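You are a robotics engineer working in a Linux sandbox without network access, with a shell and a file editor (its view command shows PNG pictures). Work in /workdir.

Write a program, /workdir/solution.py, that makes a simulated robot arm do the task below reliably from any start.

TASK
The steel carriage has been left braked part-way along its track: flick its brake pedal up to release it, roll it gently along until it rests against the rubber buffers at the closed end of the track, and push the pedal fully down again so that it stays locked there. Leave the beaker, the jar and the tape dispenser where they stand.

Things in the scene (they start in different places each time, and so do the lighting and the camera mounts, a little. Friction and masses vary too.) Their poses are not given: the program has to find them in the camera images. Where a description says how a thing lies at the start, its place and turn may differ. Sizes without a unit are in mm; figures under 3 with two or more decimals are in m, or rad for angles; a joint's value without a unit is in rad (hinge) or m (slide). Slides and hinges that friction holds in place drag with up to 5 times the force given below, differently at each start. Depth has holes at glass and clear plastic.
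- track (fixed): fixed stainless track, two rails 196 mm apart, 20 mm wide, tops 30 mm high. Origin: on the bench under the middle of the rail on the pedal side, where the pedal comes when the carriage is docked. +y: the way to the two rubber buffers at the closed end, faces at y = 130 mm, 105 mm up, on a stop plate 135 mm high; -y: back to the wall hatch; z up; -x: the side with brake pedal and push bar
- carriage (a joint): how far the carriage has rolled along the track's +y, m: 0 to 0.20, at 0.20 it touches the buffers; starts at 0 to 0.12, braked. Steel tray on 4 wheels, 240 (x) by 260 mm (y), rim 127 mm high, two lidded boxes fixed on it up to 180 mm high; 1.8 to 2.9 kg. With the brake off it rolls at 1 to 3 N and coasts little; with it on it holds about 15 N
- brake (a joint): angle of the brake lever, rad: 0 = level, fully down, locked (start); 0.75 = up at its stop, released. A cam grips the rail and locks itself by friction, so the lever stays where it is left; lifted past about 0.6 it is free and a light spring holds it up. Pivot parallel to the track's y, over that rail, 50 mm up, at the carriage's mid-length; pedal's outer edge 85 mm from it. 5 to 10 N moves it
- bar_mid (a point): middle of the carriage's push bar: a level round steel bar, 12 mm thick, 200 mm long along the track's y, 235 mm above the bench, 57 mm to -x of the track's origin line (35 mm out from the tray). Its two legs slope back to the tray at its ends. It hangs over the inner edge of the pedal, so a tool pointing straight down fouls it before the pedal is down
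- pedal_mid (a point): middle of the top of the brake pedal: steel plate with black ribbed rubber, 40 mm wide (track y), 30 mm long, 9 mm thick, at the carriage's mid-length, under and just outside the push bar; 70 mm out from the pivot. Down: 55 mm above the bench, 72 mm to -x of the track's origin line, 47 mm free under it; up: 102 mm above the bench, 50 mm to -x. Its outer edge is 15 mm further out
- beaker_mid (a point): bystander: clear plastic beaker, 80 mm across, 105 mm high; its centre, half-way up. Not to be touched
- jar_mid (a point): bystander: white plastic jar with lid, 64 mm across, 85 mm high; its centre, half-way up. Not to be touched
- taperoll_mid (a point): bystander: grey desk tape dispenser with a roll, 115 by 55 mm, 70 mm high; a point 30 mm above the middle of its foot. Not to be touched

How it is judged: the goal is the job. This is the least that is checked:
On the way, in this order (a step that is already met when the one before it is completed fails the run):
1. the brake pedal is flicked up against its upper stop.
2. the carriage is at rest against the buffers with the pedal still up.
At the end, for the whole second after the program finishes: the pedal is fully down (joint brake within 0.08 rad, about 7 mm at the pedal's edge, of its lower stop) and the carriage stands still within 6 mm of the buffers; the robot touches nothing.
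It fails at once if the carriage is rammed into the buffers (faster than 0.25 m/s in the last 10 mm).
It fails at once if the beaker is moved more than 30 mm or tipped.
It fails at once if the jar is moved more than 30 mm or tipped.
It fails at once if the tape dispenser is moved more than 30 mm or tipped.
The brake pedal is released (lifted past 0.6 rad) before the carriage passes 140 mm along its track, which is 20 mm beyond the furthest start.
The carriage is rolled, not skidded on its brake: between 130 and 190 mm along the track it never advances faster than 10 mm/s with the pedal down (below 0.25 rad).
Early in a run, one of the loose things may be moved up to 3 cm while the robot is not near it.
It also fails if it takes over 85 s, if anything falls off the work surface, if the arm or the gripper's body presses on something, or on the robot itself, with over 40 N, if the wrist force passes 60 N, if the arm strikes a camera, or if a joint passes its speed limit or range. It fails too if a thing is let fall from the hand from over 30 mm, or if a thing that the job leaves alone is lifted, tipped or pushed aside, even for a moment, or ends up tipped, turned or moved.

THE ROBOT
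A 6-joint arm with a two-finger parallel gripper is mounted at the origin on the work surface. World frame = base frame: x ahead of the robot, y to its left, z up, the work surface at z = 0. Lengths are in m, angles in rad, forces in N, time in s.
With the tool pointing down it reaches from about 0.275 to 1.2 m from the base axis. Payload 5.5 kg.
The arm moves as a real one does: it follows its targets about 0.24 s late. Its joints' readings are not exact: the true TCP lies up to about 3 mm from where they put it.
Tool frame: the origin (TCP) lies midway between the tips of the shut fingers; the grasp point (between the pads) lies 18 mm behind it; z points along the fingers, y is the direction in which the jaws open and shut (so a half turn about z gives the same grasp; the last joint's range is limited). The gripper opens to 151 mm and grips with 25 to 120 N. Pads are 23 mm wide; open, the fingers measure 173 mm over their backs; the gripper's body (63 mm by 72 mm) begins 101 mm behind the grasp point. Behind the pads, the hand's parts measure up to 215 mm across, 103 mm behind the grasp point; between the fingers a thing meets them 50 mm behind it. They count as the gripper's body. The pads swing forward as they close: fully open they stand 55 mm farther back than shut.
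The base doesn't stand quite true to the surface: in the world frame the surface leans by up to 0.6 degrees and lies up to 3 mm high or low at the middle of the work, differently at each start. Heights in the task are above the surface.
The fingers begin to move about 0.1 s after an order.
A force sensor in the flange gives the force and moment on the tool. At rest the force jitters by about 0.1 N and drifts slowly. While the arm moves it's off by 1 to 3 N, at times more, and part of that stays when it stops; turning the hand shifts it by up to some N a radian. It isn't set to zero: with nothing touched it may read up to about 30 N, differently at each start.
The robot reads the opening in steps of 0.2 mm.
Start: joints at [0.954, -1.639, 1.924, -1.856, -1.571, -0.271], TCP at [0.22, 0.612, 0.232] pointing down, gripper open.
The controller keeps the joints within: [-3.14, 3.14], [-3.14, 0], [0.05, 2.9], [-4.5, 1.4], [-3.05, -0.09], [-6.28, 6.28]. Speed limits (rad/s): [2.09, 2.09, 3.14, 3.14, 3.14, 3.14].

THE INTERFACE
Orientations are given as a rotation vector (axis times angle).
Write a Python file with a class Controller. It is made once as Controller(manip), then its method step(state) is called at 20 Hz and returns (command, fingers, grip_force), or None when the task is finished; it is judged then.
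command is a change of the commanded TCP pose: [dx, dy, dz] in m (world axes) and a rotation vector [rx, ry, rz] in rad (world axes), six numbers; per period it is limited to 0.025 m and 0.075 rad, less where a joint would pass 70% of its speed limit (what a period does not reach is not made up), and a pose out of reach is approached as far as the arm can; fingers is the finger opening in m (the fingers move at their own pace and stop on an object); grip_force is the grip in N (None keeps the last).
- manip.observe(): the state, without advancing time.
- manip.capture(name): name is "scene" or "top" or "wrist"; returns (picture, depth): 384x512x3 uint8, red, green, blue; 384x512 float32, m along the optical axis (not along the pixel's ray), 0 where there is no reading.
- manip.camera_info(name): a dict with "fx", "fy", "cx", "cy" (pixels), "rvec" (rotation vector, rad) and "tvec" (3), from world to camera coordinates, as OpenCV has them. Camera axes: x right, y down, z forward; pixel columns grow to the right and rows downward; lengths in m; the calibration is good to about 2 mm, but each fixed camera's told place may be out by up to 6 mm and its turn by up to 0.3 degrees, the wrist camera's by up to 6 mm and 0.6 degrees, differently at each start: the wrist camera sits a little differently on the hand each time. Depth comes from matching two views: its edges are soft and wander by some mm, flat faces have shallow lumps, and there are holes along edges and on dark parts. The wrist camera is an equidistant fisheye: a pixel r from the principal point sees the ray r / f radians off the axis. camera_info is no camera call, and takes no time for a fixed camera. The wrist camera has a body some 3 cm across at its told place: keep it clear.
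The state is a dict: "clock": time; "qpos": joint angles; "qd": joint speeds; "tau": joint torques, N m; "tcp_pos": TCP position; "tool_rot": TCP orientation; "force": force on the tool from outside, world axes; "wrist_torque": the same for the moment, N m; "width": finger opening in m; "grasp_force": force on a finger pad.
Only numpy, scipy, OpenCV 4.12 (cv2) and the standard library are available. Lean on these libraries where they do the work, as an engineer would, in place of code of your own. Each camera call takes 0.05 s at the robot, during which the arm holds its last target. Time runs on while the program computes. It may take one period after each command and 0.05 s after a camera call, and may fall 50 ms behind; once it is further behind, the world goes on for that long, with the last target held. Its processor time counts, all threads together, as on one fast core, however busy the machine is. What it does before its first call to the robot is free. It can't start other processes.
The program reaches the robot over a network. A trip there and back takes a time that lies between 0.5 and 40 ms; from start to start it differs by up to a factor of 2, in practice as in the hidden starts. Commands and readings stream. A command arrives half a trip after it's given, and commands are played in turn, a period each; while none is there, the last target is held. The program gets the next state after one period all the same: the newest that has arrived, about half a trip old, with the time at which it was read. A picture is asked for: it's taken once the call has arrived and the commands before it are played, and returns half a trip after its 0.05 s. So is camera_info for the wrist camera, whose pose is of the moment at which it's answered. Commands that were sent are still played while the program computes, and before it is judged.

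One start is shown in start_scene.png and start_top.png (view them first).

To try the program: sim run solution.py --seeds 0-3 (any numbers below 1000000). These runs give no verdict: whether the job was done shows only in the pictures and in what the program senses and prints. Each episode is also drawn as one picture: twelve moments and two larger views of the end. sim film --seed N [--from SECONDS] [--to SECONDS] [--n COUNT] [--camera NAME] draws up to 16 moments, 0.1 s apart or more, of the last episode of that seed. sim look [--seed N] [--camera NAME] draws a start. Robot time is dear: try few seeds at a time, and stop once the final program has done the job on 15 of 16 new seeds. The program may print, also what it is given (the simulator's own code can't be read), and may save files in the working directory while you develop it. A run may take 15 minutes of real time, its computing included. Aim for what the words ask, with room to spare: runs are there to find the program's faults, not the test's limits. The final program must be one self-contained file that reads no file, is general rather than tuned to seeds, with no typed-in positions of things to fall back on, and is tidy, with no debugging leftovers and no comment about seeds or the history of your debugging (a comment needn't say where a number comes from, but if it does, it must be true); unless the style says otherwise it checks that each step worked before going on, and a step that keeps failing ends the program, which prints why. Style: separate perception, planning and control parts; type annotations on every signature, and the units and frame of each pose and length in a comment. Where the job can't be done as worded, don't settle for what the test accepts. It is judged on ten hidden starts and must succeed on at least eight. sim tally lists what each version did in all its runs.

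View /workdir/start_scene.png

View /workdir/start_top.png

```bash
cd /workdir; ls -la; sim --help; sim run --help; sim look --help; sim film --help; nproc; python3 -V; python3 -c "import matplotlib"
```

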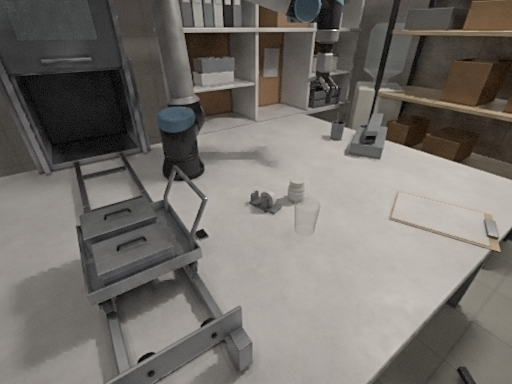

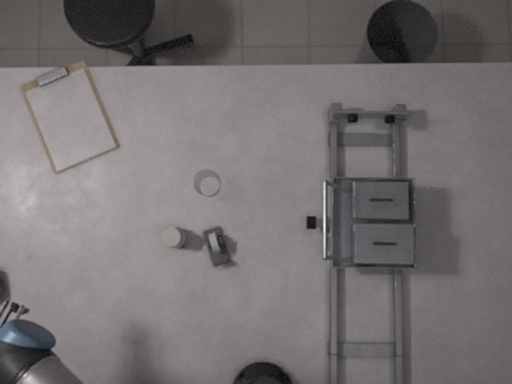

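```text
total 508
drwxr-xr-x  3 agent agent   4096 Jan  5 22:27 .
drwxr-xr-x 23 root  root    4096 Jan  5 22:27 ..
drwxr-xr-x  2 agent agent   4096 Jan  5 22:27 pics
-rw-r--r--  1 agent agent 262520 Jan  1  1970 start_scene.png
-rw-r--r--  1 agent agent 237622 Jan  1  1970 start_top.png
usage: sim [-h] {run,look,film,tally} ...

positional arguments:
  {run,look,film,tally}

options:
  -h, --help            show this help message and exit
usage: sim run [-h] [--seeds SEEDS] [--film] program

positional arguments:
  program

options:
  -h, --help     show this help message and exit
  --seeds SEEDS
  --film
usage: sim look [-h] [--seed SEED] [--camera CAMERA]

options:
  -h, --help       show this help message and exit
  --seed SEED
  --camera CAMERA
usage: sim film [-h] [--seed SEED] [--from START] [--to STOP] [--n N]
                [--camera CAMERA]

options:
  -h, --help       show this help message and exit
  --seed SEED
  --from START
  --to STOP
  --n N
  --camera CAMERA
4
Python 3.13.15
Traceback (most recent call last):
  File "<string>", line 1, in <module>
    import matplotlib
ModuleNotFoundError: No module named 'matplotlib'
```

```bash
cd /workdir; mkdir -p data; cat > grab.py <<'E'
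import numpy as np, pickle, os, time
class Controller:
    def __init__(s, m):
        s.m=m
    def step(s, st):
        d={'st':st}
        for n in ('scene','top','wrist'):
            d[n]=[s.m.capture(n) for _ in range(3)]; d[n+'_info']=s.m.camera_info(n)
        k='%08d'%(abs(d['top_info']['tvec'][0])*1e7)
        pickle.dump(d,open(f'data/g{k}.pkl','wb'))
        print(k,st,d['top_info'],d['scene_info'],d['wrist_info'])
        return None
E
sim run grab.py --seeds 0-7; ls data pics; sim look --seed 1 --camera wrist; sim tally
```

```text
seed 0: ran (1.78 s)
  peaks (forces smoothed over 0.04 s; joint_speed as a share of its limit): {'wrist_N': 0.04, 'joint_speed': 0.0}
  printed:
    00031598 {'clock': 0.0, 'qpos': array([ 0.95399805, -1.63870096,  1.92420382, -1.85629928, -1.57079804,
           -0.27100535]), 'qd': array([ 1.24725920e-03, -8.64736239e-04, -2.95888200e-03, -9.93692008e-04,
           -2.48142646e-03, -2.64021041e-05]), 'tau': array([ 3.85703782e-02, -4.07093322e+01, -4.70917871e+01, -4.56659186e+00,
           -5.98637669e-04,  1.66774863e-02]), 'tcp_pos': array([0.22032683, 0.61153424, 0.23200884]), 'tool_rot': array([2.57048850e+00, 1.80615153e+00, 1.03739512e-06]), 'force': array([  7.40546274,  13.90654247, -23.27261378]), 'wrist_torque': array([ 0.33543371, -0.43632168, -0.15294233]), 'grasp_force': 0.0, 'width': 0.1508} {'fx': 473.7721669376687, 'fy': 473.7721669376687, 'cx': 258.39246612689243, 'cy': 196.58628274148674, 'rvec': array([ 2.17878235, -2.15540503,  0.10168425]), 'tvec': array([-0.00315984,  0.57532628,  1.43420841])} {'fx': 266.5853171527069, 'fy': 266.5853171527069, 'cx': 255.07626370965994, 'cy': 192.19823449641905, 'rvec': array([ 1.93962605,  1.01268875, -0.54307457]), 'tvec': array([-0.31871509, -0.12066491,  1.24556571])} {'fx': 297.3186396354542, 'fy': 297.3186396354542, 'cx': 252.91315474783073, 'cy': 193.36301697861765, 'rvec': array([-2.73525109,  0.47866448,  0.08819662]), 'tvec': array([0.00252595, 0.53389137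, 0.69394771])}
seed 1: ran (1.78 s)
  peaks (forces smoothed over 0.04 s; joint_speed as a share of its limit): {'wrist_N': 0.03, 'joint_speed': 0.0}
  printed:
    00158211 {'clock': 0.0, 'qpos': array([ 0.95400042, -1.63869866,  1.92420026, -1.85630158, -1.57079733,
           -0.27099882]), 'qd': array([-0.00060408,  0.00049441, -0.00232792, -0.00042308,  0.00242578,
            0.0024969 ]), 'tau': array([-4.07813997e-01, -3.99598265e+01, -4.72237418e+01, -4.59063052e+00,
            3.62127092e-02,  3.89032073e-02]), 'tcp_pos': array([0.2203269 , 0.6115374 , 0.23201005]), 'tool_rot': array([-2.57049332e+00, -1.80614694e+00, -5.94332646e-06]), 'force': array([  1.98063968, -13.49048596,  -6.00744404]), 'wrist_torque': array([-0.1386157 ,  0.05687016, -0.15814622]), 'grasp_force': 0.0, 'width': 0.1508} {'fx': 473.7721669376687, 'fy': 473.7721669376687, 'cx': 258.39246612689243, 'cy': 196.58628274148674, 'rvec': array([ 2.1996109 , -2.16574865,  0.12716603]), 'tvec': array([-0.01582115,  0.57763256,  1.41627353])} {'fx': 266.5853171527069, 'fy': 266.5853171527069, 'cx': 255.07626370965994, 'cy': 192.19823449641905, 'rvec': array([ 1.99930046,  0.99642237, -0.54665409]), 'tvec': array([-0.33722819, -0.15060411,  1.21813569])} {'fx': 297.3186396354542, 'fy': 297.3186396354542, 'cx': 252.91315474783073, 'cy': 193.36301697861765, 'rvec': array([-2.73525122,  0.47866463,  0.08819647]), 'tvec': array([0.00252865, 0.53389104, 0.69395071])}
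seed 2: ran (1.78 s)
  peaks (forces smoothed over 0.04 s; joint_speed as a share of its limit): {'wrist_N': 0.05, 'joint_speed': 0.0}
  printed:
    00313150 {'clock': 0.0, 'qpos': array([ 0.95400376, -1.6386986 ,  1.92420201, -1.85629962, -1.57080001,
           -0.27099672]), 'qd': array([-0.00082883, -0.00123783,  0.00147916,  0.00080066,  0.00184769,
           -0.00209649]), 'tau': array([ 1.44372392e-01, -4.09848594e+01, -4.70578871e+01, -4.56036703e+00,
            5.60470548e-03, -2.99241761e-02]), 'tcp_pos': array([0.22032472, 0.61153608, 0.23200861]), 'tool_rot': array([2.57048955e+00, 1.80614667e+00, 1.76318218e-06]), 'force': array([ -0.55660863,  -4.94916939, -20.03392855]), 'wrist_torque': array([ 0.17569954,  0.27298173, -0.0708852 ]), 'grasp_force': 0.0, 'width': 0.1508} {'fx': 473.7721669376687, 'fy': 473.7721669376687, 'cx': 258.39246612689243, 'cy': 196.58628274148674, 'rvec': array([ 2.15511095, -2.15351664,  0.07099559]), 'tvec': array([0.03131506, 0.56693507, 1.41441851])} {'fx': 266.5853171527069, 'fy': 266.5853171527069, 'cx': 255.07626370965994, 'cy': 192.19823449641905, 'rvec': array([ 1.94206797,  0.9939348 , -0.51986557]), 'tvec': array([-0.35323104, -0.10443019,  1.20083742])} {'fx': 297.3186396354542, 'fy': 297.3186396354542, 'cx': 252.91315474783073, 'cy': 193.36301697861765, 'rvec': array([-2.73525123,  0.47866453,  0.0881966 ]), 'tvec': array([0.00252969, 0.533885  , 0.69395369])}
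seed 3: ran (1.8 s)
  peaks (forces smoothed over 0.04 s; joint_speed as a share of its limit): {'wrist_N': 0.03, 'joint_speed': 0.0}
  printed:
    00113509 {'clock': 0.0, 'qpos': array([ 0.95400133, -1.63869899,  1.92419933, -1.85629978, -1.57079403,
           -0.27100003]), 'qd': array([-0.00126656,  0.00149995,  0.00086996,  0.00077175, -0.00032169,
           -0.00175075]), 'tau': array([ 5.25315581e-01, -4.11678138e+01, -4.70439476e+01, -4.50915609e+00,
            5.35519272e-02, -5.97085408e-03]), 'tcp_pos': array([0.22032514, 0.61153819, 0.23201067]), 'tool_rot': array([-2.57048901e+00, -1.80614797e+00, -3.40784152e-06]), 'force': array([6.63479594, 0.14046752, 0.94607808]), 'wrist_torque': array([ 0.00067061, -0.08755377, -0.04016666]), 'grasp_force': 0.0, 'width': 0.1508} {'fx': 473.7721669376687, 'fy': 473.7721669376687, 'cx': 258.39246612689243, 'cy': 196.58628274148674, 'rvec': array([ 2.19577039, -2.16365719,  0.07419292]), 'tvec': array([-0.01135096,  0.55091069,  1.45717179])} {'fx': 266.5853171527069, 'fy': 266.5853171527069, 'cx': 255.07626370965994, 'cy': 192.19823449641905, 'rvec': array([ 1.94255017,  1.01962631, -0.55112229]), 'tvec': array([-0.32084288, -0.1126143 ,  1.22161151])} {'fx': 297.3186396354542, 'fy': 297.3186396354542, 'cx': 252.91315474783073, 'cy': 193.36301697861765, 'rvec': array([-2.735251  ,  0.4786646 ,  0.08819654]), 'tvec': array([0.00252686, 0.53388999, 0.69394915])}
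seed 4: ran (1.79 s)
  peaks (forces smoothed over 0.04 s; joint_speed as a share of its limit): {'wrist_N': 0.03, 'joint_speed': 0.0}
  printed:
    00095979 {'clock': 0.0, 'qpos': array([ 0.95400106, -1.63869852,  1.92420134, -1.85629788, -1.57079679,
           -0.27100027]), 'qd': array([-0.00035296,  0.00060396, -0.00108122, -0.00092106, -0.0019372 ,
            0.00094441]), 'tau': array([-3.04328523e-01, -4.00625442e+01, -4.72506534e+01, -4.58003466e+00,
           -3.54302076e-02, -2.28037249e-02]), 'tcp_pos': array([0.22032514, 0.61153597, 0.2320088 ]), 'tool_rot': array([ 2.57049096e+00,  1.80614928e+00, -1.63354093e-06]), 'force': array([-16.7020683 ,  -1.54897664,  -4.96472588]), 'wrist_torque': array([ 0.00848867,  0.52158823, -0.1753695 ]), 'grasp_force': 0.0, 'width': 0.1508} {'fx': 473.7721669376687, 'fy': 473.7721669376687, 'cx': 258.39246612689243, 'cy': 196.58628274148674, 'rvec': array([ 2.14366535, -2.20304151,  0.10186745]), 'tvec': array([0.00959797, 0.59107033, 1.44226372])} {'fx': 266.5853171527069, 'fy': 266.5853171527069, 'cx': 255.07626370965994, 'cy': 192.19823449641905, 'rvec': array([ 1.87454154,  1.03723276, -0.59231355]), 'tvec': array([-0.29062691, -0.07293449,  1.25935816])} {'fx': 297.3186396354542, 'fy': 297.3186396354542, 'cx': 252.91315474783073, 'cy': 193.36301697861765, 'rvec': array([-2.73525121,  0.47866432,  0.08819662]), 'tvec': array([0.00252955, 0.53389249, 0.69395113])}
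seed 5: ran (1.8 s)
  peaks (forces smoothed over 0.04 s; joint_speed as a share of its limit): {'wrist_N': 0.02, 'joint_speed': 0.0}
  printed:
    00034575 {'clock': 0.0, 'qpos': array([ 0.95400146, -1.63870113,  1.92420052, -1.85630355, -1.57079631,
           -0.27100326]), 'qd': array([ 0.00094321,  0.00301736, -0.00096197, -0.00257834,  0.00073556,
           -0.00022845]), 'tau': array([ 4.93946102e-02, -4.11126568e+01, -4.71060547e+01, -4.52413164e+00,
           -5.05273961e-02,  1.93874291e-02]), 'tcp_pos': array([0.22032623, 0.61153828, 0.23201165]), 'tool_rot': array([-2.57048644e+00, -1.80615263e+00, -1.15709692e-05]), 'force': array([  3.04634288, -16.30741695,  -3.23774828]), 'wrist_torque': array([-0.9801546 , -0.31900031,  0.67383314]), 'grasp_force': 0.0, 'width': 0.1508} {'fx': 473.7721669376687, 'fy': 473.7721669376687, 'cx': 258.39246612689243, 'cy': 196.58628274148674, 'rvec': array([ 2.1651889 , -2.18054363,  0.09629962]), 'tvec': array([-0.00345758,  0.5677156 ,  1.4482997 ])} {'fx': 266.5853171527069, 'fy': 266.5853171527069, 'cx': 255.07626370965994, 'cy': 192.19823449641905, 'rvec': array([ 1.9215448 ,  1.01688701, -0.56407286]), 'tvec': array([-0.32238035, -0.10650969,  1.24710223])} {'fx': 297.3186396354542, 'fy': 297.3186396354542, 'cx': 252.91315474783073, 'cy': 193.36301697861765, 'rvec': array([-2.73525082,  0.47866455,  0.08819702]), 'tvec': array([0.0025281, 0.533885 , 0.6939516])}
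seed 6: ran (1.78 s)
  peaks (forces smoothed over 0.04 s; joint_speed as a share of its limit): {'wrist_N': 0.03, 'joint_speed': 0.0}
  printed:
    00193323 {'clock': 0.0, 'qpos': array([ 0.95399779, -1.63870155,  1.92420061, -1.85630102, -1.57080076,
           -0.27099717]), 'qd': array([-0.0014212 ,  0.00250116, -0.00022153, -0.00110304, -0.00157646,
            0.00104734]), 'tau': array([-3.65439084e-01, -4.02432697e+01, -4.72098329e+01, -4.53429256e+00,
            3.22312727e-02,  1.86039106e-02]), 'tcp_pos': array([0.2203293 , 0.61153556, 0.23201156]), 'tool_rot': array([2.57049553e+00, 1.80614028e+00, 1.06630288e-05]), 'force': array([-7.12427589, 18.60983959,  2.04459871]), 'wrist_torque': array([0.49281513, 0.16624562, 0.13354875]), 'grasp_force': 0.0, 'width': 0.1508} {'fx': 473.7721669376687, 'fy': 473.7721669376687, 'cx': 258.39246612689243, 'cy': 196.58628274148674, 'rvec': array([ 2.19010467, -2.14874546,  0.12832441]), 'tvec': array([-0.01933231,  0.591324  ,  1.40915226])} {'fx': 266.5853171527069, 'fy': 266.5853171527069, 'cx': 255.07626370965994, 'cy': 192.19823449641905, 'rvec': array([ 1.92657786,  1.05718216, -0.56206062]), 'tvec': array([-0.30263516, -0.12573461,  1.24656631])} {'fx': 297.3186396354542, 'fy': 297.3186396354542, 'cx': 252.91315474783073, 'cy': 193.36301697861765, 'rvec': array([-2.73525113,  0.47866452,  0.08819655]), 'tvec': array([0.00252813, 0.53389124, 0.69395005])}
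seed 7: ran (1.8 s)
  peaks (forces smoothed over 0.04 s; joint_speed as a share of its limit): {'wrist_N': 0.03, 'joint_speed': 0.0}
  printed:
    00051968 {'clock': 0.0, 'qpos': array([ 0.95399869, -1.63869839,  1.92420014, -1.85630455, -1.57079667,
           -0.27100244]), 'qd': array([-1.38159543e-03, -1.03993594e-05, -6.75680498e-04,  1.37243393e-03,
            7.90257099e-04, -1.20471352e-03]), 'tau': array([ 2.97287195e-01, -4.11961081e+01, -4.70530781e+01, -4.45647925e+00,
           -2.06866076e-02, -5.79691945e-02]), 'tcp_pos': array([0.22032847, 0.61153821, 0.23201031]), 'tool_rot': array([-2.57049032e+00, -1.80614847e+00, -9.74907548e-06]), 'force': array([  3.93157782, -13.05052348,   1.4062362 ]), 'wrist_torque': array([-0.27149557, -0.08654169,  0.00273969]), 'grasp_force': 0.0, 'width': 0.1508} {'fx': 473.7721669376687, 'fy': 473.7721669376687, 'cx': 258.39246612689243, 'cy': 196.58628274148674, 'rvec': array([ 2.18037914, -2.11871086,  0.10673259]), 'tvec': array([0.0051969 , 0.57963187, 1.41360897])} {'fx': 266.5853171527069, 'fy': 266.5853171527069, 'cx': 255.07626370965994, 'cy': 192.19823449641905, 'rvec': array([ 1.97071308,  0.95518927, -0.54284189]), 'tvec': array([-0.34239489, -0.11477862,  1.2026766 ])} {'fx': 297.3186396354542, 'fy': 297.3186396354542, 'cx': 252.91315474783073, 'cy': 193.36301697861765, 'rvec': array([-2.73525091,  0.47866473,  0.08819685]), 'tvec': array([0.00253172, 0.53389361, 0.69395263])}
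8 run
data:
g00031598.pkl
g00034575.pkl
g00051968.pkl
g00095979.pkl
g00113509.pkl
g00158211.pkl
g00193323.pkl
g00313150.pkl

pics:
picture: /workdir/pics/look_1.png
version 1, grab.py: 8 runs, on seeds 0-7; peak wrist force 0 N, highest fall 0 mm, largest shift of a thing to be left alone 0 mm
The program as it stands hasn't run.
```

```bash
cd /workdir; i=0; for k in 00031598 00158211 00313150 00113509 00095979 00034575 00193323 00051968; do mv data/g$k.pkl data/s$i.pkl; i=$((i+1)); done
cat > v.py <<'E'
import pickle,numpy as np,cv2
D=[pickle.load(open(f'data/s{i}.pkl','rb')) for i in range(8)]
def grid(L,n): return np.vstack([np.hstack(L[i:i+n]) for i in range(0,len(L),n)])
cv2.imwrite('pics/tops.png',grid([d['top'][0][0][...,::-1] for d in D],4))
H=[]
for d in D:
    I=d['top_info'];z=d['top'][0][1];v,u=np.mgrid[:384,:512]
    P=np.stack([(u-I['cx'])/I['fx']*z,(v-I['cy'])/I['fy']*z,z],-1)
    R=cv2.Rodrigues(I['rvec'])[0];W=(P-I['tvec'])@R
    print(-R.T@I['tvec'])
    h=cv2.applyColorMap(np.clip((W[...,2]+.02)/.27*255,0,255).astype('u1'),cv2.COLORMAP_TURBO);h[z==0]=0
    H.append(h)
cv2.imwrite('pics/hs.png',grid(H,4))
for n in ('scene','wrist'):
    I=d[n+'_info'];R=cv2.Rodrigues(I['rvec'])[0];c=-R.T@I['tvec'];print(n,c)
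T=cv2.Rodrigues(d['st']['tool_rot'])[0];print(T,T.T@(c-d['st']['tcp_pos']),T.T@R.T)
E
python3 v.py
```

View /workdir/pics/tops.png

View /workdir/pics/hs.png

View /workdir/pics/look_1.png

```text
[ 0.42929999 -0.00687205  1.48445895]
[0.44052329 0.02286797 1.46463534]
[ 0.42363597 -0.01675437  1.46397663]
[ 0.4402731  -0.01441496  1.49430013]
[ 0.45384065 -0.00448186  1.4911705 ]
[ 0.43251881 -0.01172511  1.49421384]
[0.43447609 0.00347176 1.465253  ]
[ 0.40636459 -0.0106866   1.47276747]
scene [ 1.06461427 -0.38167865  0.54567139]
wrist [0.25126554 0.70472317 0.45480758]
[[ 3.38944907e-01  9.40806223e-01  4.01665483e-06]
 [ 9.40806223e-01 -3.38944907e-01  5.07897260e-06]
 [ 6.13975373e-06  2.05740196e-06 -1.00000000e+00]] [ 0.09815632 -0.00247832 -0.22279667] [[-5.49740025e-04 -9.32750730e-01 -3.60521529e-01]
 [ 9.99999555e-01 -7.89252198e-04  5.17128018e-04]
 [-7.66893945e-04 -3.60521084e-01  9.32750749e-01]]
```

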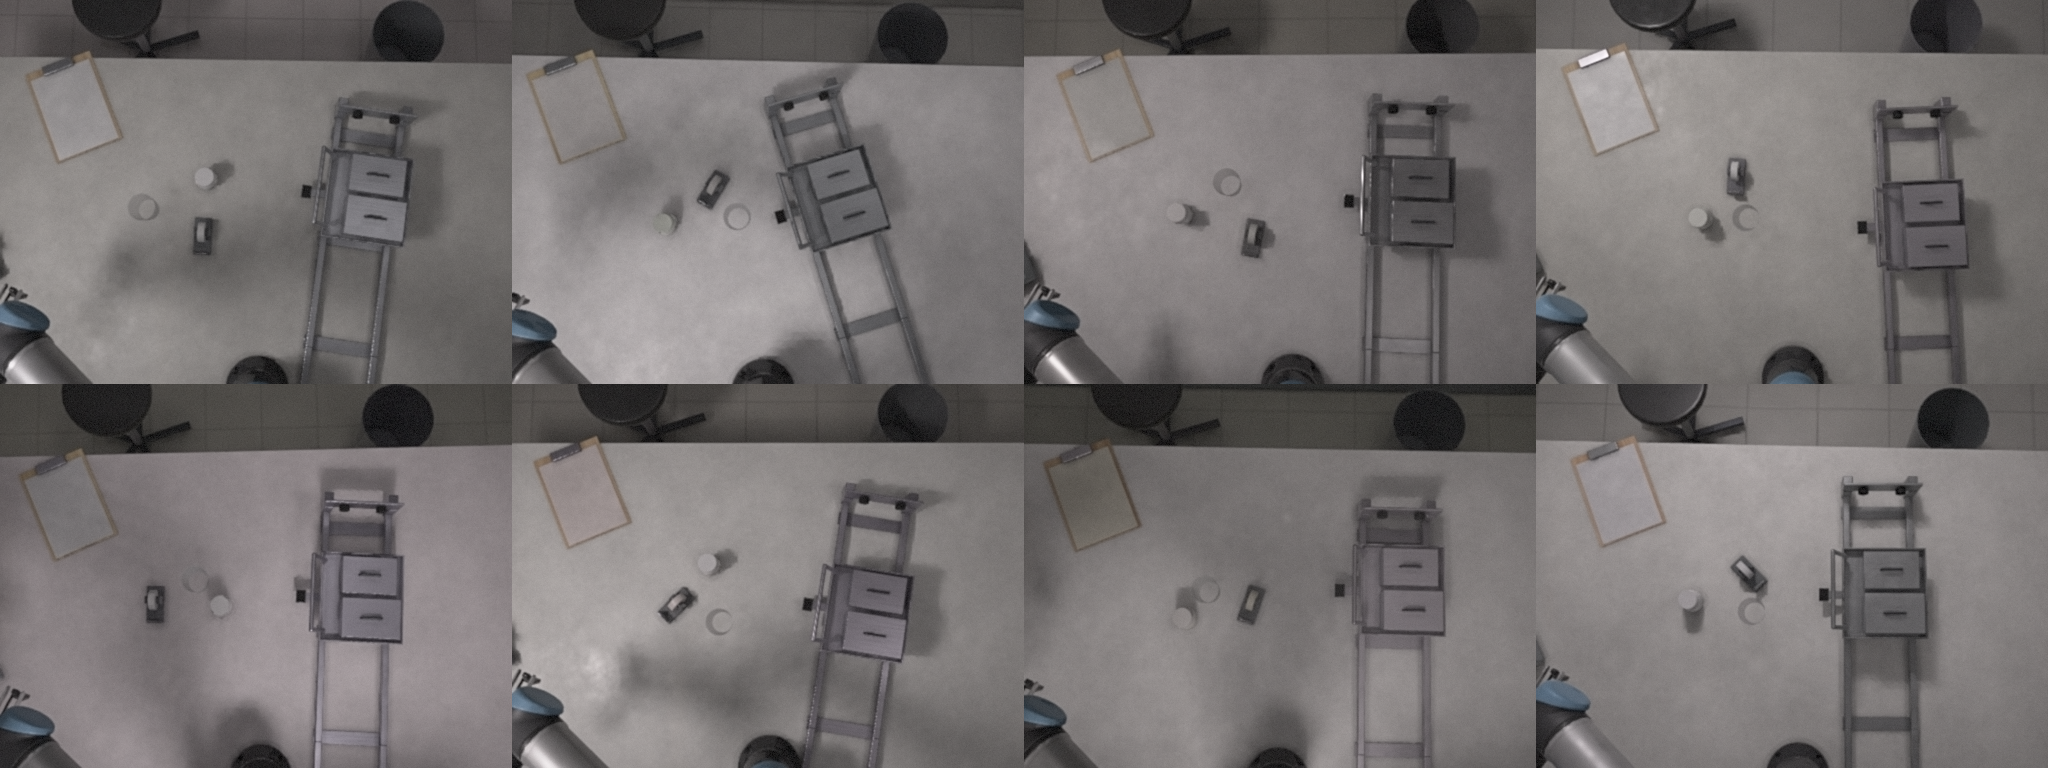

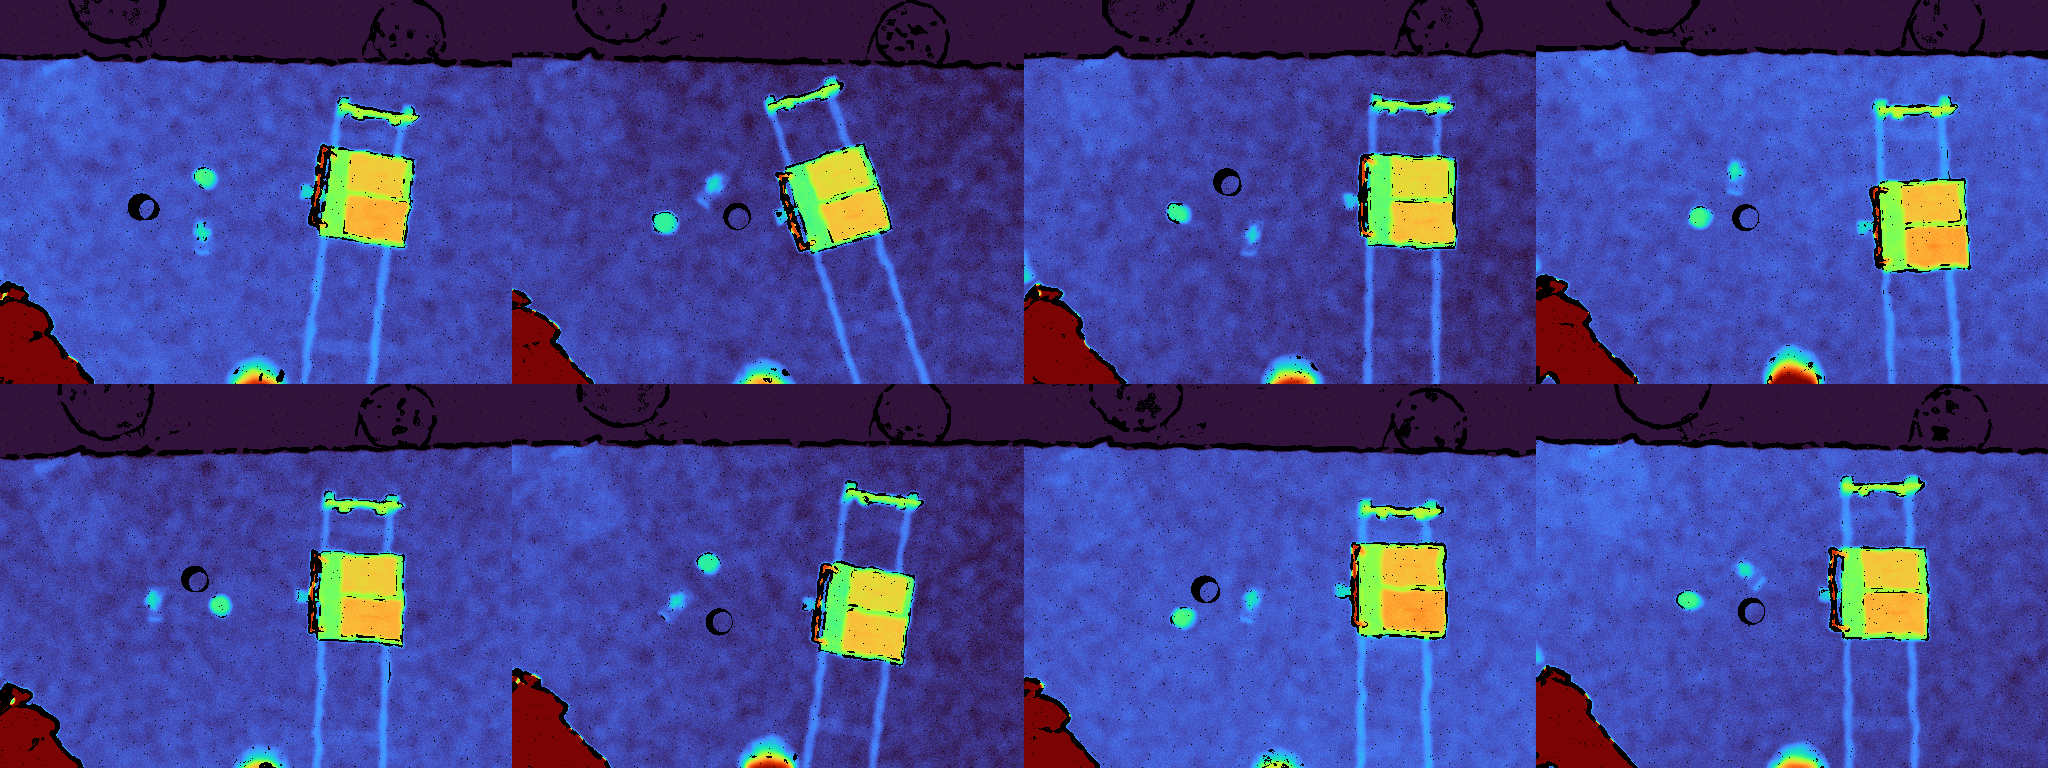

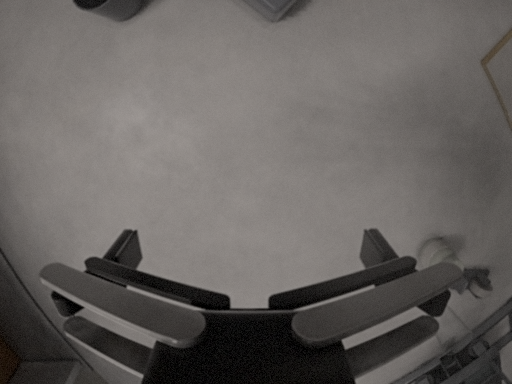

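```bash
cd /workdir; cat > v.py <<'E'
import pickle,numpy as np,cv2
D=[pickle.load(open(f'data/s{i}.pkl','rb')) for i in range(8)]
def av(d,n): return np.mean([c[0] for c in d[n]],0)[...,::-1]
def z(a,k=4): return cv2.resize(np.clip(a*1.4,0,255).astype('u1'),None,fx=k,fy=k,interpolation=cv2.INTER_CUBIC)
cv2.imwrite('pics/a.png',np.vstack([np.hstack([z(av(D[1],'top')[70:270,200:400]),z(av(D[6],'top')[80:280,260:460])]),np.hstack([z(av(D[1],'scene')[150:350,100:300]),z(av(D[7],'scene')[150:350,80:280])])]))
E
python3 v.py
```

View /workdir/pics/a.png

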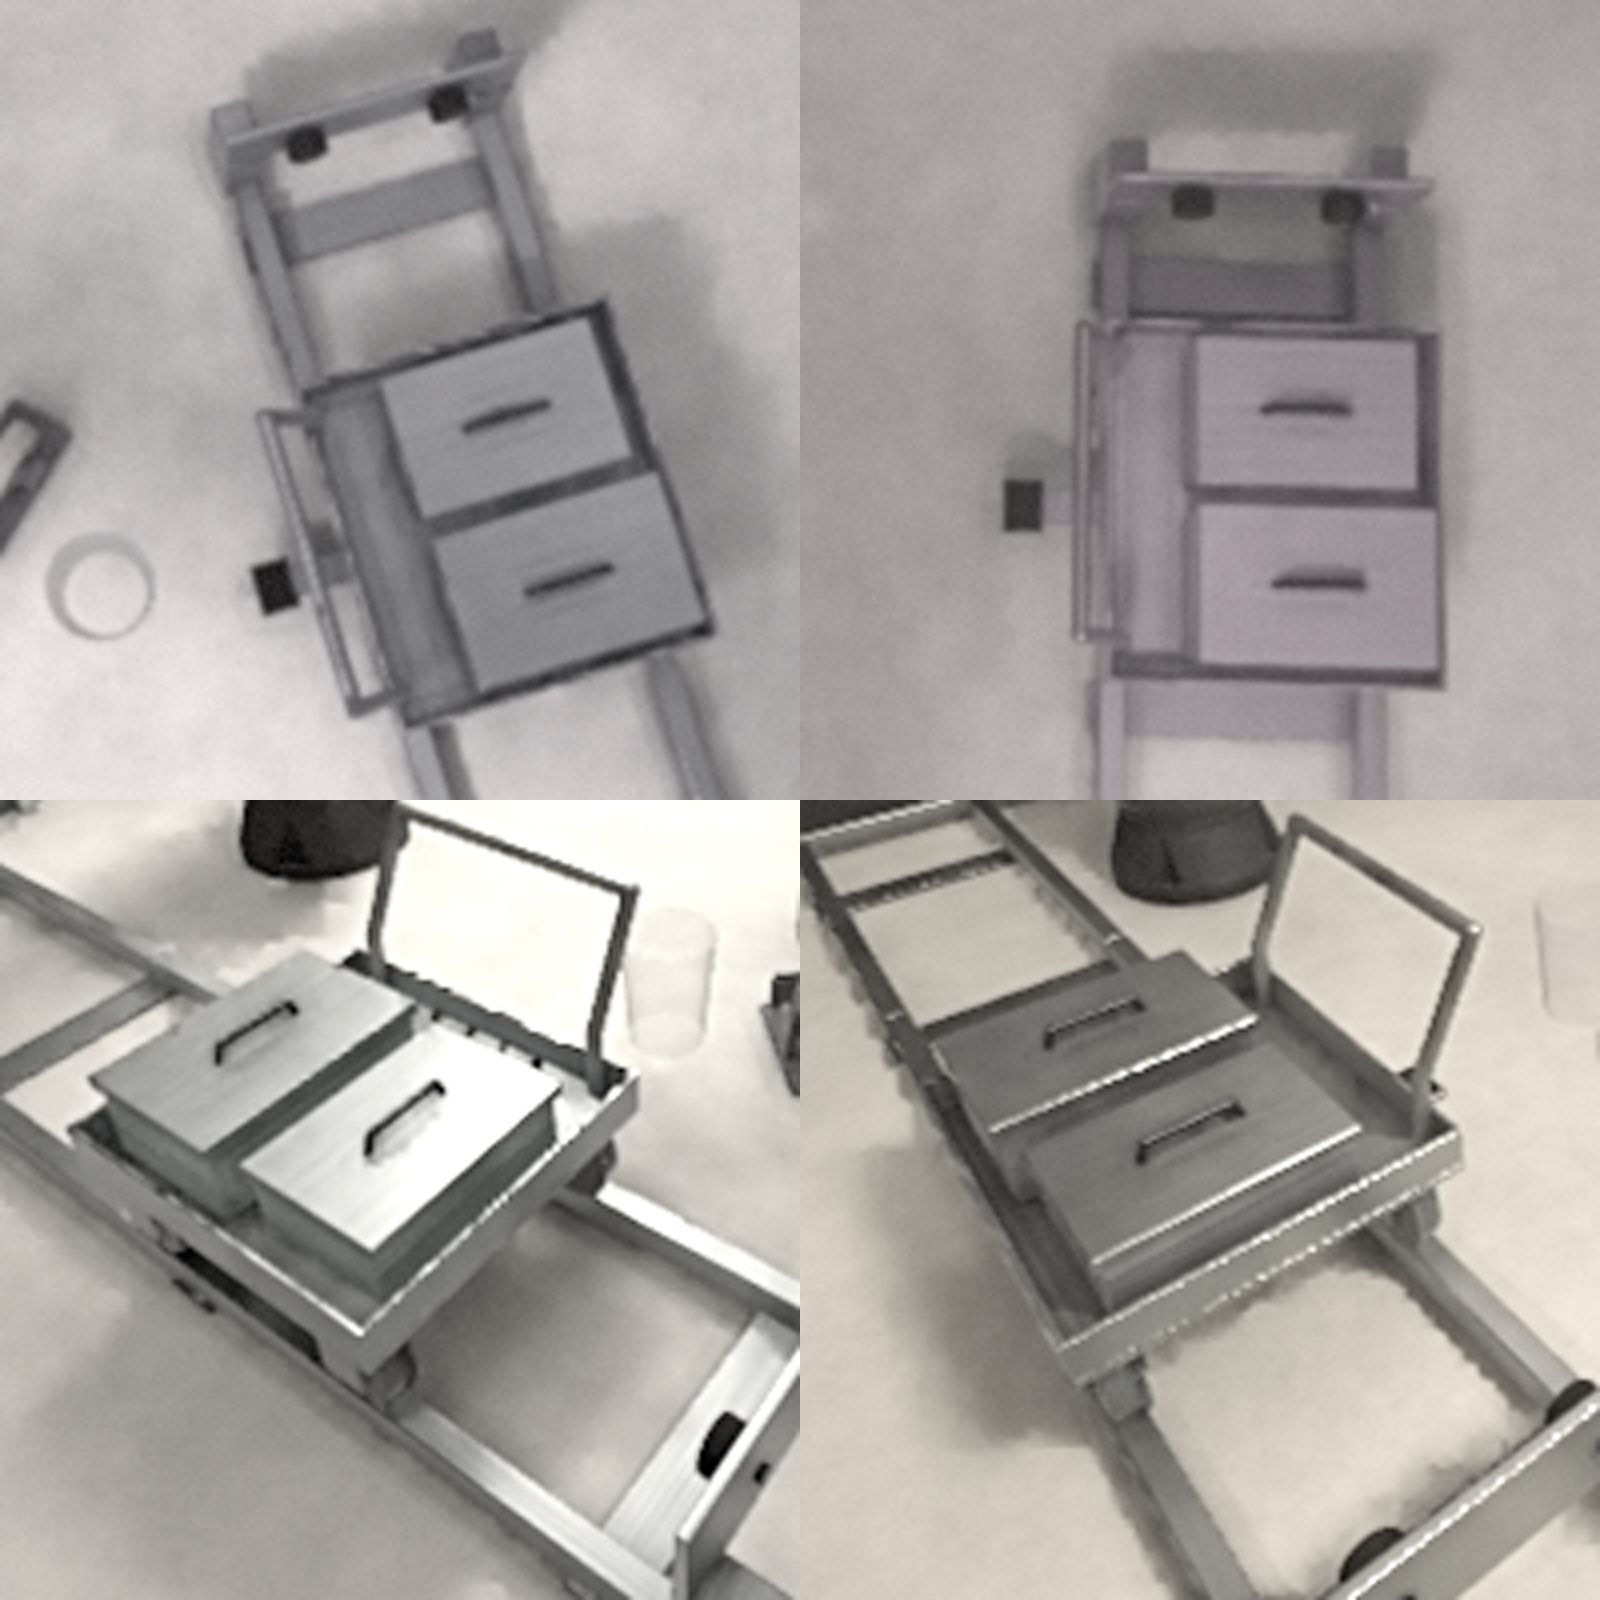

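```bash
cd /workdir; cat > p1.py <<'E'
"""Release the carriage's brake, roll it against the buffers and lock it there.

Units: m, rad, N, s. Frames:
  world  the robot's base frame.
  track  origin on the bench under the pedal-side rail, level with the docked pedal;
         +y to the buffers, -x to the pedal's side, z normal to the bench.
  cart   the track frame, shifted along y to the carriage's mid-length.
  tool   origin at the TCP, z along the fingers, y across the jaws, +x to the wrist camera.
"""
from __future__ import annotations

from typing import Any, Callable, Generator, NamedTuple, Optional

import cv2
import numpy as np
from scipy import ndimage, optimize
from scipy.spatial.transform import Rotation

Array = np.ndarray

# Dimensions from the task description (m; track or cart frame).
RAIL_GAUGE = 0.196
RAIL_TOP = 0.030
BUFFER_FACE_Y = 0.130
BUFFER_Z = 0.105
PIVOT_Z = 0.050
PEDAL_DOWN = np.array([-0.072, 0.0, 0.055])  # middle of the pedal's top, locked
PEDAL_UP = np.array([-0.050, 0.0, 0.102])    # the same point, released
PEDAL_SIZE = (0.030, 0.040)                  # along the lever, along the track
BAR_MID = np.array([-0.057, 0.0, 0.235])
LEVER_UP = 0.75                              # rad, the lever's upper stop


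class StepFailed(Exception):
    """A step did not have the effect it should have; the message says why."""


class Frame(NamedTuple):
    """A rigid frame, placed in the world."""

    origin: Array  # m, world
    axes: Array    # 3x3, its axes as columns, world

    def to_world(self, points: Array) -> Array:
        return np.asarray(points) @ self.axes.T + self.origin

    def to_local(self, points: Array) -> Array:
        return (np.asarray(points) - self.origin) @ self.axes

    def shifted(self, offset: Array) -> Frame:
        """The frame moved by `offset` (m, in this frame)."""
        return Frame(self.to_world(offset), self.axes)


# --------------------------------------------------------------------------------------
# Perception
# --------------------------------------------------------------------------------------

class View:
    """A few shots of one still camera, merged to lessen their noise."""

    def __init__(self, manip: Any, name: str, shots: int = 2) -> None:
        pictures, depths = zip(*(manip.capture(name) for _ in range(shots)))
        info = manip.camera_info(name)
        axes = Rotation.from_rotvec(info["rvec"]).as_matrix().T
        self.camera = Frame(-axes @ info["tvec"], axes)
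        self.fisheye = name == "wrist"
        self.focal = np.array([info["fx"], info["fy"]])   # pixels
        self.centre = np.array([info["cx"], info["cy"]])  # pixels
        self.grey = np.mean(pictures, axis=(0, 3), dtype=np.float32)
        # m along the optical axis, 0 without a reading
        self.depth = np.sum(depths, axis=0) / np.maximum(np.count_nonzero(depths, axis=0), 1)
        rows, columns = np.indices(self.depth.shape)
        self.rays = self.rays_through(np.stack([columns, rows], axis=-1))
        self.points = self.camera.origin + self.rays * self.depth[..., None]  # m, world

    def rays_through(self, pixels: Array) -> Array:
        """World directions through (column, row) pixels, scaled to unit depth."""
        flat = (pixels - self.centre) / self.focal
        if self.fisheye:
            angle = np.maximum(np.linalg.norm(flat, axis=-1, keepdims=True), 1e-9)
            flat = flat * np.tan(angle) / angle
        return np.concatenate([flat, np.ones_like(flat[..., :1])], axis=-1) @ self.camera.axes.T

    def project(self, points: Array) -> Array:
        """The (column, row) pixels that see `points` (m, world)."""
        local = self.camera.to_local(points)
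        flat = local[..., :2] / local[..., 2:]
        if self.fisheye:
            slope = np.maximum(np.linalg.norm(flat, axis=-1, keepdims=True), 1e-9)
            flat = flat * np.arctan(slope) / slope
        return flat * self.focal + self.centre

    def brightness_at(self, points: Array) -> Array:
        """The picture resampled on a 2-D grid of `points` (m, world)."""
        pixels = self.project(points).astype(np.float32)
        return cv2.remap(self.grey, pixels, None, cv2.INTER_LINEAR, borderMode=cv2.BORDER_REPLICATE)


def fit_bench(view: View) -> Frame:
    """A frame lying on the bench, with its x as near to the world's as can be."""
    points = view.points[(view.depth > 0) & (np.abs(view.points[..., 2]) < 0.035)][::23]
    if len(points) < 200:
        raise StepFailed("the bench is not in view")
    design = np.column_stack([points[:, :2], np.ones(len(points))])
    slope_x, slope_y, height = optimize.least_squares(
        lambda plane: design @ plane - points[:, 2], [0.0, 0.0, np.median(points[:, 2])],
        loss="cauchy", f_scale=0.003).x
    lean, _ = Rotation.align_vectors([[-slope_x, -slope_y, 1.0]], [[0.0, 0.0, 1.0]])
    return Frame(np.array([0.0, 0.0, height]), lean.as_matrix())


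def find_rails(view: View) -> Frame:
    """A first cart frame from the overhead depth: the rails give its line, the tray its y."""
    bench = fit_bench(view)
    points = bench.to_local(view.points)  # m, bench frame, as is all below
    height = np.where(view.depth > 0, points[..., 2], -1.0)
    raised = ndimage.binary_closing((height > 0.08) & (height < 0.20), iterations=2)
    labels, count = ndimage.label(ndimage.binary_opening(raised, iterations=3))
    if count == 0:
        raise StepFailed("the carriage is not in view")
    tray = (labels == 1 + np.argmax(np.bincount(labels.ravel())[1:])) & (height > 0.08)
    middle, sides, degrees = cv2.minAreaRect(points[tray][:, :2].astype(np.float32))
    if min(sides) < 0.20 or max(sides) > 0.34:
        raise StepFailed("nothing in view has the carriage's size")
    low = points[(height > 0.5 * RAIL_TOP) & (height < 1.5 * RAIL_TOP)][:, :2] - middle
    low = low[np.linalg.norm(low, axis=1) < 0.6]

    def across(yaw: float) -> Array:
        return np.array([np.cos(yaw), np.sin(yaw)])

    def off_rail(line: Array, spots: Array) -> Array:
        return np.abs(spots @ across(line[0]) - line[1]) - RAIL_GAUGE / 2

    # The boxes stand on the side of the tray away from the pedal, which tells +x from -x.
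    to_boxes = points[tray & (height > 0.145) & (height < 0.20)][:, :2].mean(axis=0) - middle
    yaws = np.radians(degrees + np.add.outer([0, 90, 180, 270], np.arange(-6, 7)).ravel())
    yaw = max((yaw for yaw in yaws if across(yaw) @ to_boxes > 0),
              key=lambda yaw: np.sum(np.abs(off_rail([yaw, 0.0], low)) < 0.015))
    rails = low[np.abs(off_rail([yaw, 0.0], low)) < 0.03]
    if len(rails) < 300:
        raise StepFailed("the rails are not in view")
    yaw, offset = optimize.least_squares(off_rail, [yaw, 0.0], args=(rails,), loss="soft_l1", f_scale=0.008).x
    origin = np.append(middle + across(yaw) * (offset - RAIL_GAUGE / 2), 0.0)
    return Frame(bench.to_world(origin), bench.axes @ Rotation.from_euler("z", yaw).as_matrix())


def find_black_patch(view: View, plane: Frame, size: tuple[float, float],
                     reach: tuple[float, float]) -> tuple[Array, float]:
    """Seek a black rectangle of `size` (m) on the frame's xy plane, within `reach` (m) of its origin.

    Returns its middle (m, in that frame) and how well it matches (1 at best).
    """
    cell, rim = 0.0005, 0.006  # m: the grid's pitch, and the lighter border around the patch
    template = np.pad(np.zeros([round(side / cell) for side in size], np.float32),
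                      round(rim / cell), constant_values=1.0)
    slack = np.round(np.array(reach) / cell).astype(int)
    x, y = np.meshgrid(*[(np.arange(n) - (n - 1) / 2) * cell for n in template.shape + 2 * slack], indexing="ij")
    patch = view.brightness_at(plane.to_world(np.stack([x, y, np.zeros_like(x)], axis=-1)))
    match = cv2.matchTemplate(np.log(patch + 10.0), template, cv2.TM_CCOEFF_NORMED)
    best = np.unravel_index(np.argmax(match), match.shape)
    return np.append((best - slack) * cell, 0.0), float(match[best])
E
cat > off.py <<'E'
import pickle,numpy as np,cv2
np.set_printoptions(precision=4,suppress=True,linewidth=150)
class M:
    def __init__(s,d): s.d=d;s.i=0
    def capture(s,n): s.i+=1;return s.d[n][s.i%len(s.d[n])]
    def camera_info(s,n): return s.d[n+'_info']
def grid(L,n):
    L=L+[L[0]*0]*(-len(L)%n)
    return np.vstack([np.hstack(L[i:i+n]) for i in range(0,len(L),n)])
E
cat > v.py <<'E'
from off import *
from p1 import *
import time
L=[]
for i in range(8):
    t=time.time()
    v=View(M(pickle.load(open(f'data/s{i}.pkl','rb'))),'top',3)
    c=find_rails(v)
    p=find_black_patch(v,c.shifted(PEDAL_DOWN),PEDAL_SIZE,(.02,.025))
    b=[find_black_patch(v,c.shifted([x,.28,.105]),(.03,.022),(.02,.085)) for x in (.045,.151)]
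    print(c.origin,np.degrees(np.arctan2(c.axes[1,1],c.axes[0,1])).round(1),c.axes[:,2],p,b,time.time()-t)
    x,y=np.meshgrid(np.arange(-.15,.3,.001),np.arange(.42,-.4,-.001))
    im=v.brightness_at(c.to_world(np.stack([x,y,x*0+.03],-1)))*1.5
    im[::3,[140,160,336,356]]=255
    L.append(im)
cv2.imwrite('pics/a.png',grid(L,4))
E
python3 v.py
```

View /workdir/pics/a.png

```text
[ 0.5873 -0.2118  0.0021] -7.6 [ 0.0027 -0.0059  1.    ] (array([ 0.002 , -0.0065,  0.    ]), 0.8570482134819031) [(array([ 0.   , -0.041,  0.   ]), 0.8309436440467834), (array([ 0.0055, -0.0415,  0.    ]), 0.848194420337677)] 0.05195927619934082
[ 0.541  -0.1018 -0.0067] 18.0 [ 0.0087 -0.0048  1.    ] (array([ 0.0035, -0.0025,  0.    ]), 0.8326073288917542) [(array([0.0015, 0.0225, 0.    ]), 0.8529072403907776), (array([0.007 , 0.0215, 0.    ]), 0.8488187193870544)] 0.04340314865112305
[ 0.5537 -0.2359 -0.0056] -1.8 [-0.0025 -0.0083  1.    ] (array([ 0.003, -0.004,  0.   ]), 0.841202437877655) [(array([ 0.003, -0.013,  0.   ]), 0.8112702965736389), (array([ 0.0085, -0.014 ,  0.    ]), 0.8361635804176331)] 0.03794741630554199
[ 0.4631 -0.2776  0.0052] 3.2 [-0.008  0.001  1.   ] (array([0.0035, 0.    , 0.    ]), 0.8437966704368591) [(array([0.   , 0.049, 0.   ]), 0.8181350231170654), (array([0.007 , 0.0485, 0.    ]), 0.8373899459838867)] 0.03828310966491699
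[ 0.5356 -0.2036 -0.0004] -4.3 [0.0071 0.0004 1.    ] (array([ 0.002, -0.001,  0.   ]), 0.8374623656272888) [(array([-0.0005, -0.014 ,  0.    ]), 0.8516751527786255), (array([ 0.0045, -0.0145,  0.    ]), 0.8387947082519531)] 0.043547868728637695
[ 0.4822 -0.1881 -0.0062] -9.2 [ 0.0007 -0.0092  1.    ] (array([ 0.003 , -0.0005,  0.    ]), 0.8500397801399231) [(array([0.0025, 0.0555, 0.    ]), 0.8205775022506714), (array([0.0085, 0.0545, 0.    ]), 0.8458595275878906)] 0.0412600040435791
[ 0.5635 -0.2465  0.0059] -0.1 [0.0053 0.0005 1.    ] (array([0.0035, 0.0005, 0.    ]), 0.8874618411064148) [(array([ 0.0025, -0.059 ,  0.    ]), 0.8787727355957031), (array([ 0.007 , -0.0605,  0.    ]), 0.8384605050086975)] 0.03774213790893555
[ 0.5416 -0.1362  0.001 ] 1.7 [-0.008  -0.0078  0.9999] (array([ 0.0025, -0.0015,  0.    ]), 0.8406071662902832) [(array([0.0015, 0.0255, 0.    ]), 0.800856351852417), (array([0.007 , 0.0245, 0.    ]), 0.791347086429596)] 0.039604902267456055
[ WARN:0@0.695] global loadsave.cpp:1063 imwrite_ Unsupported depth image for selected encoder is fallbacked to CV_8U.
```

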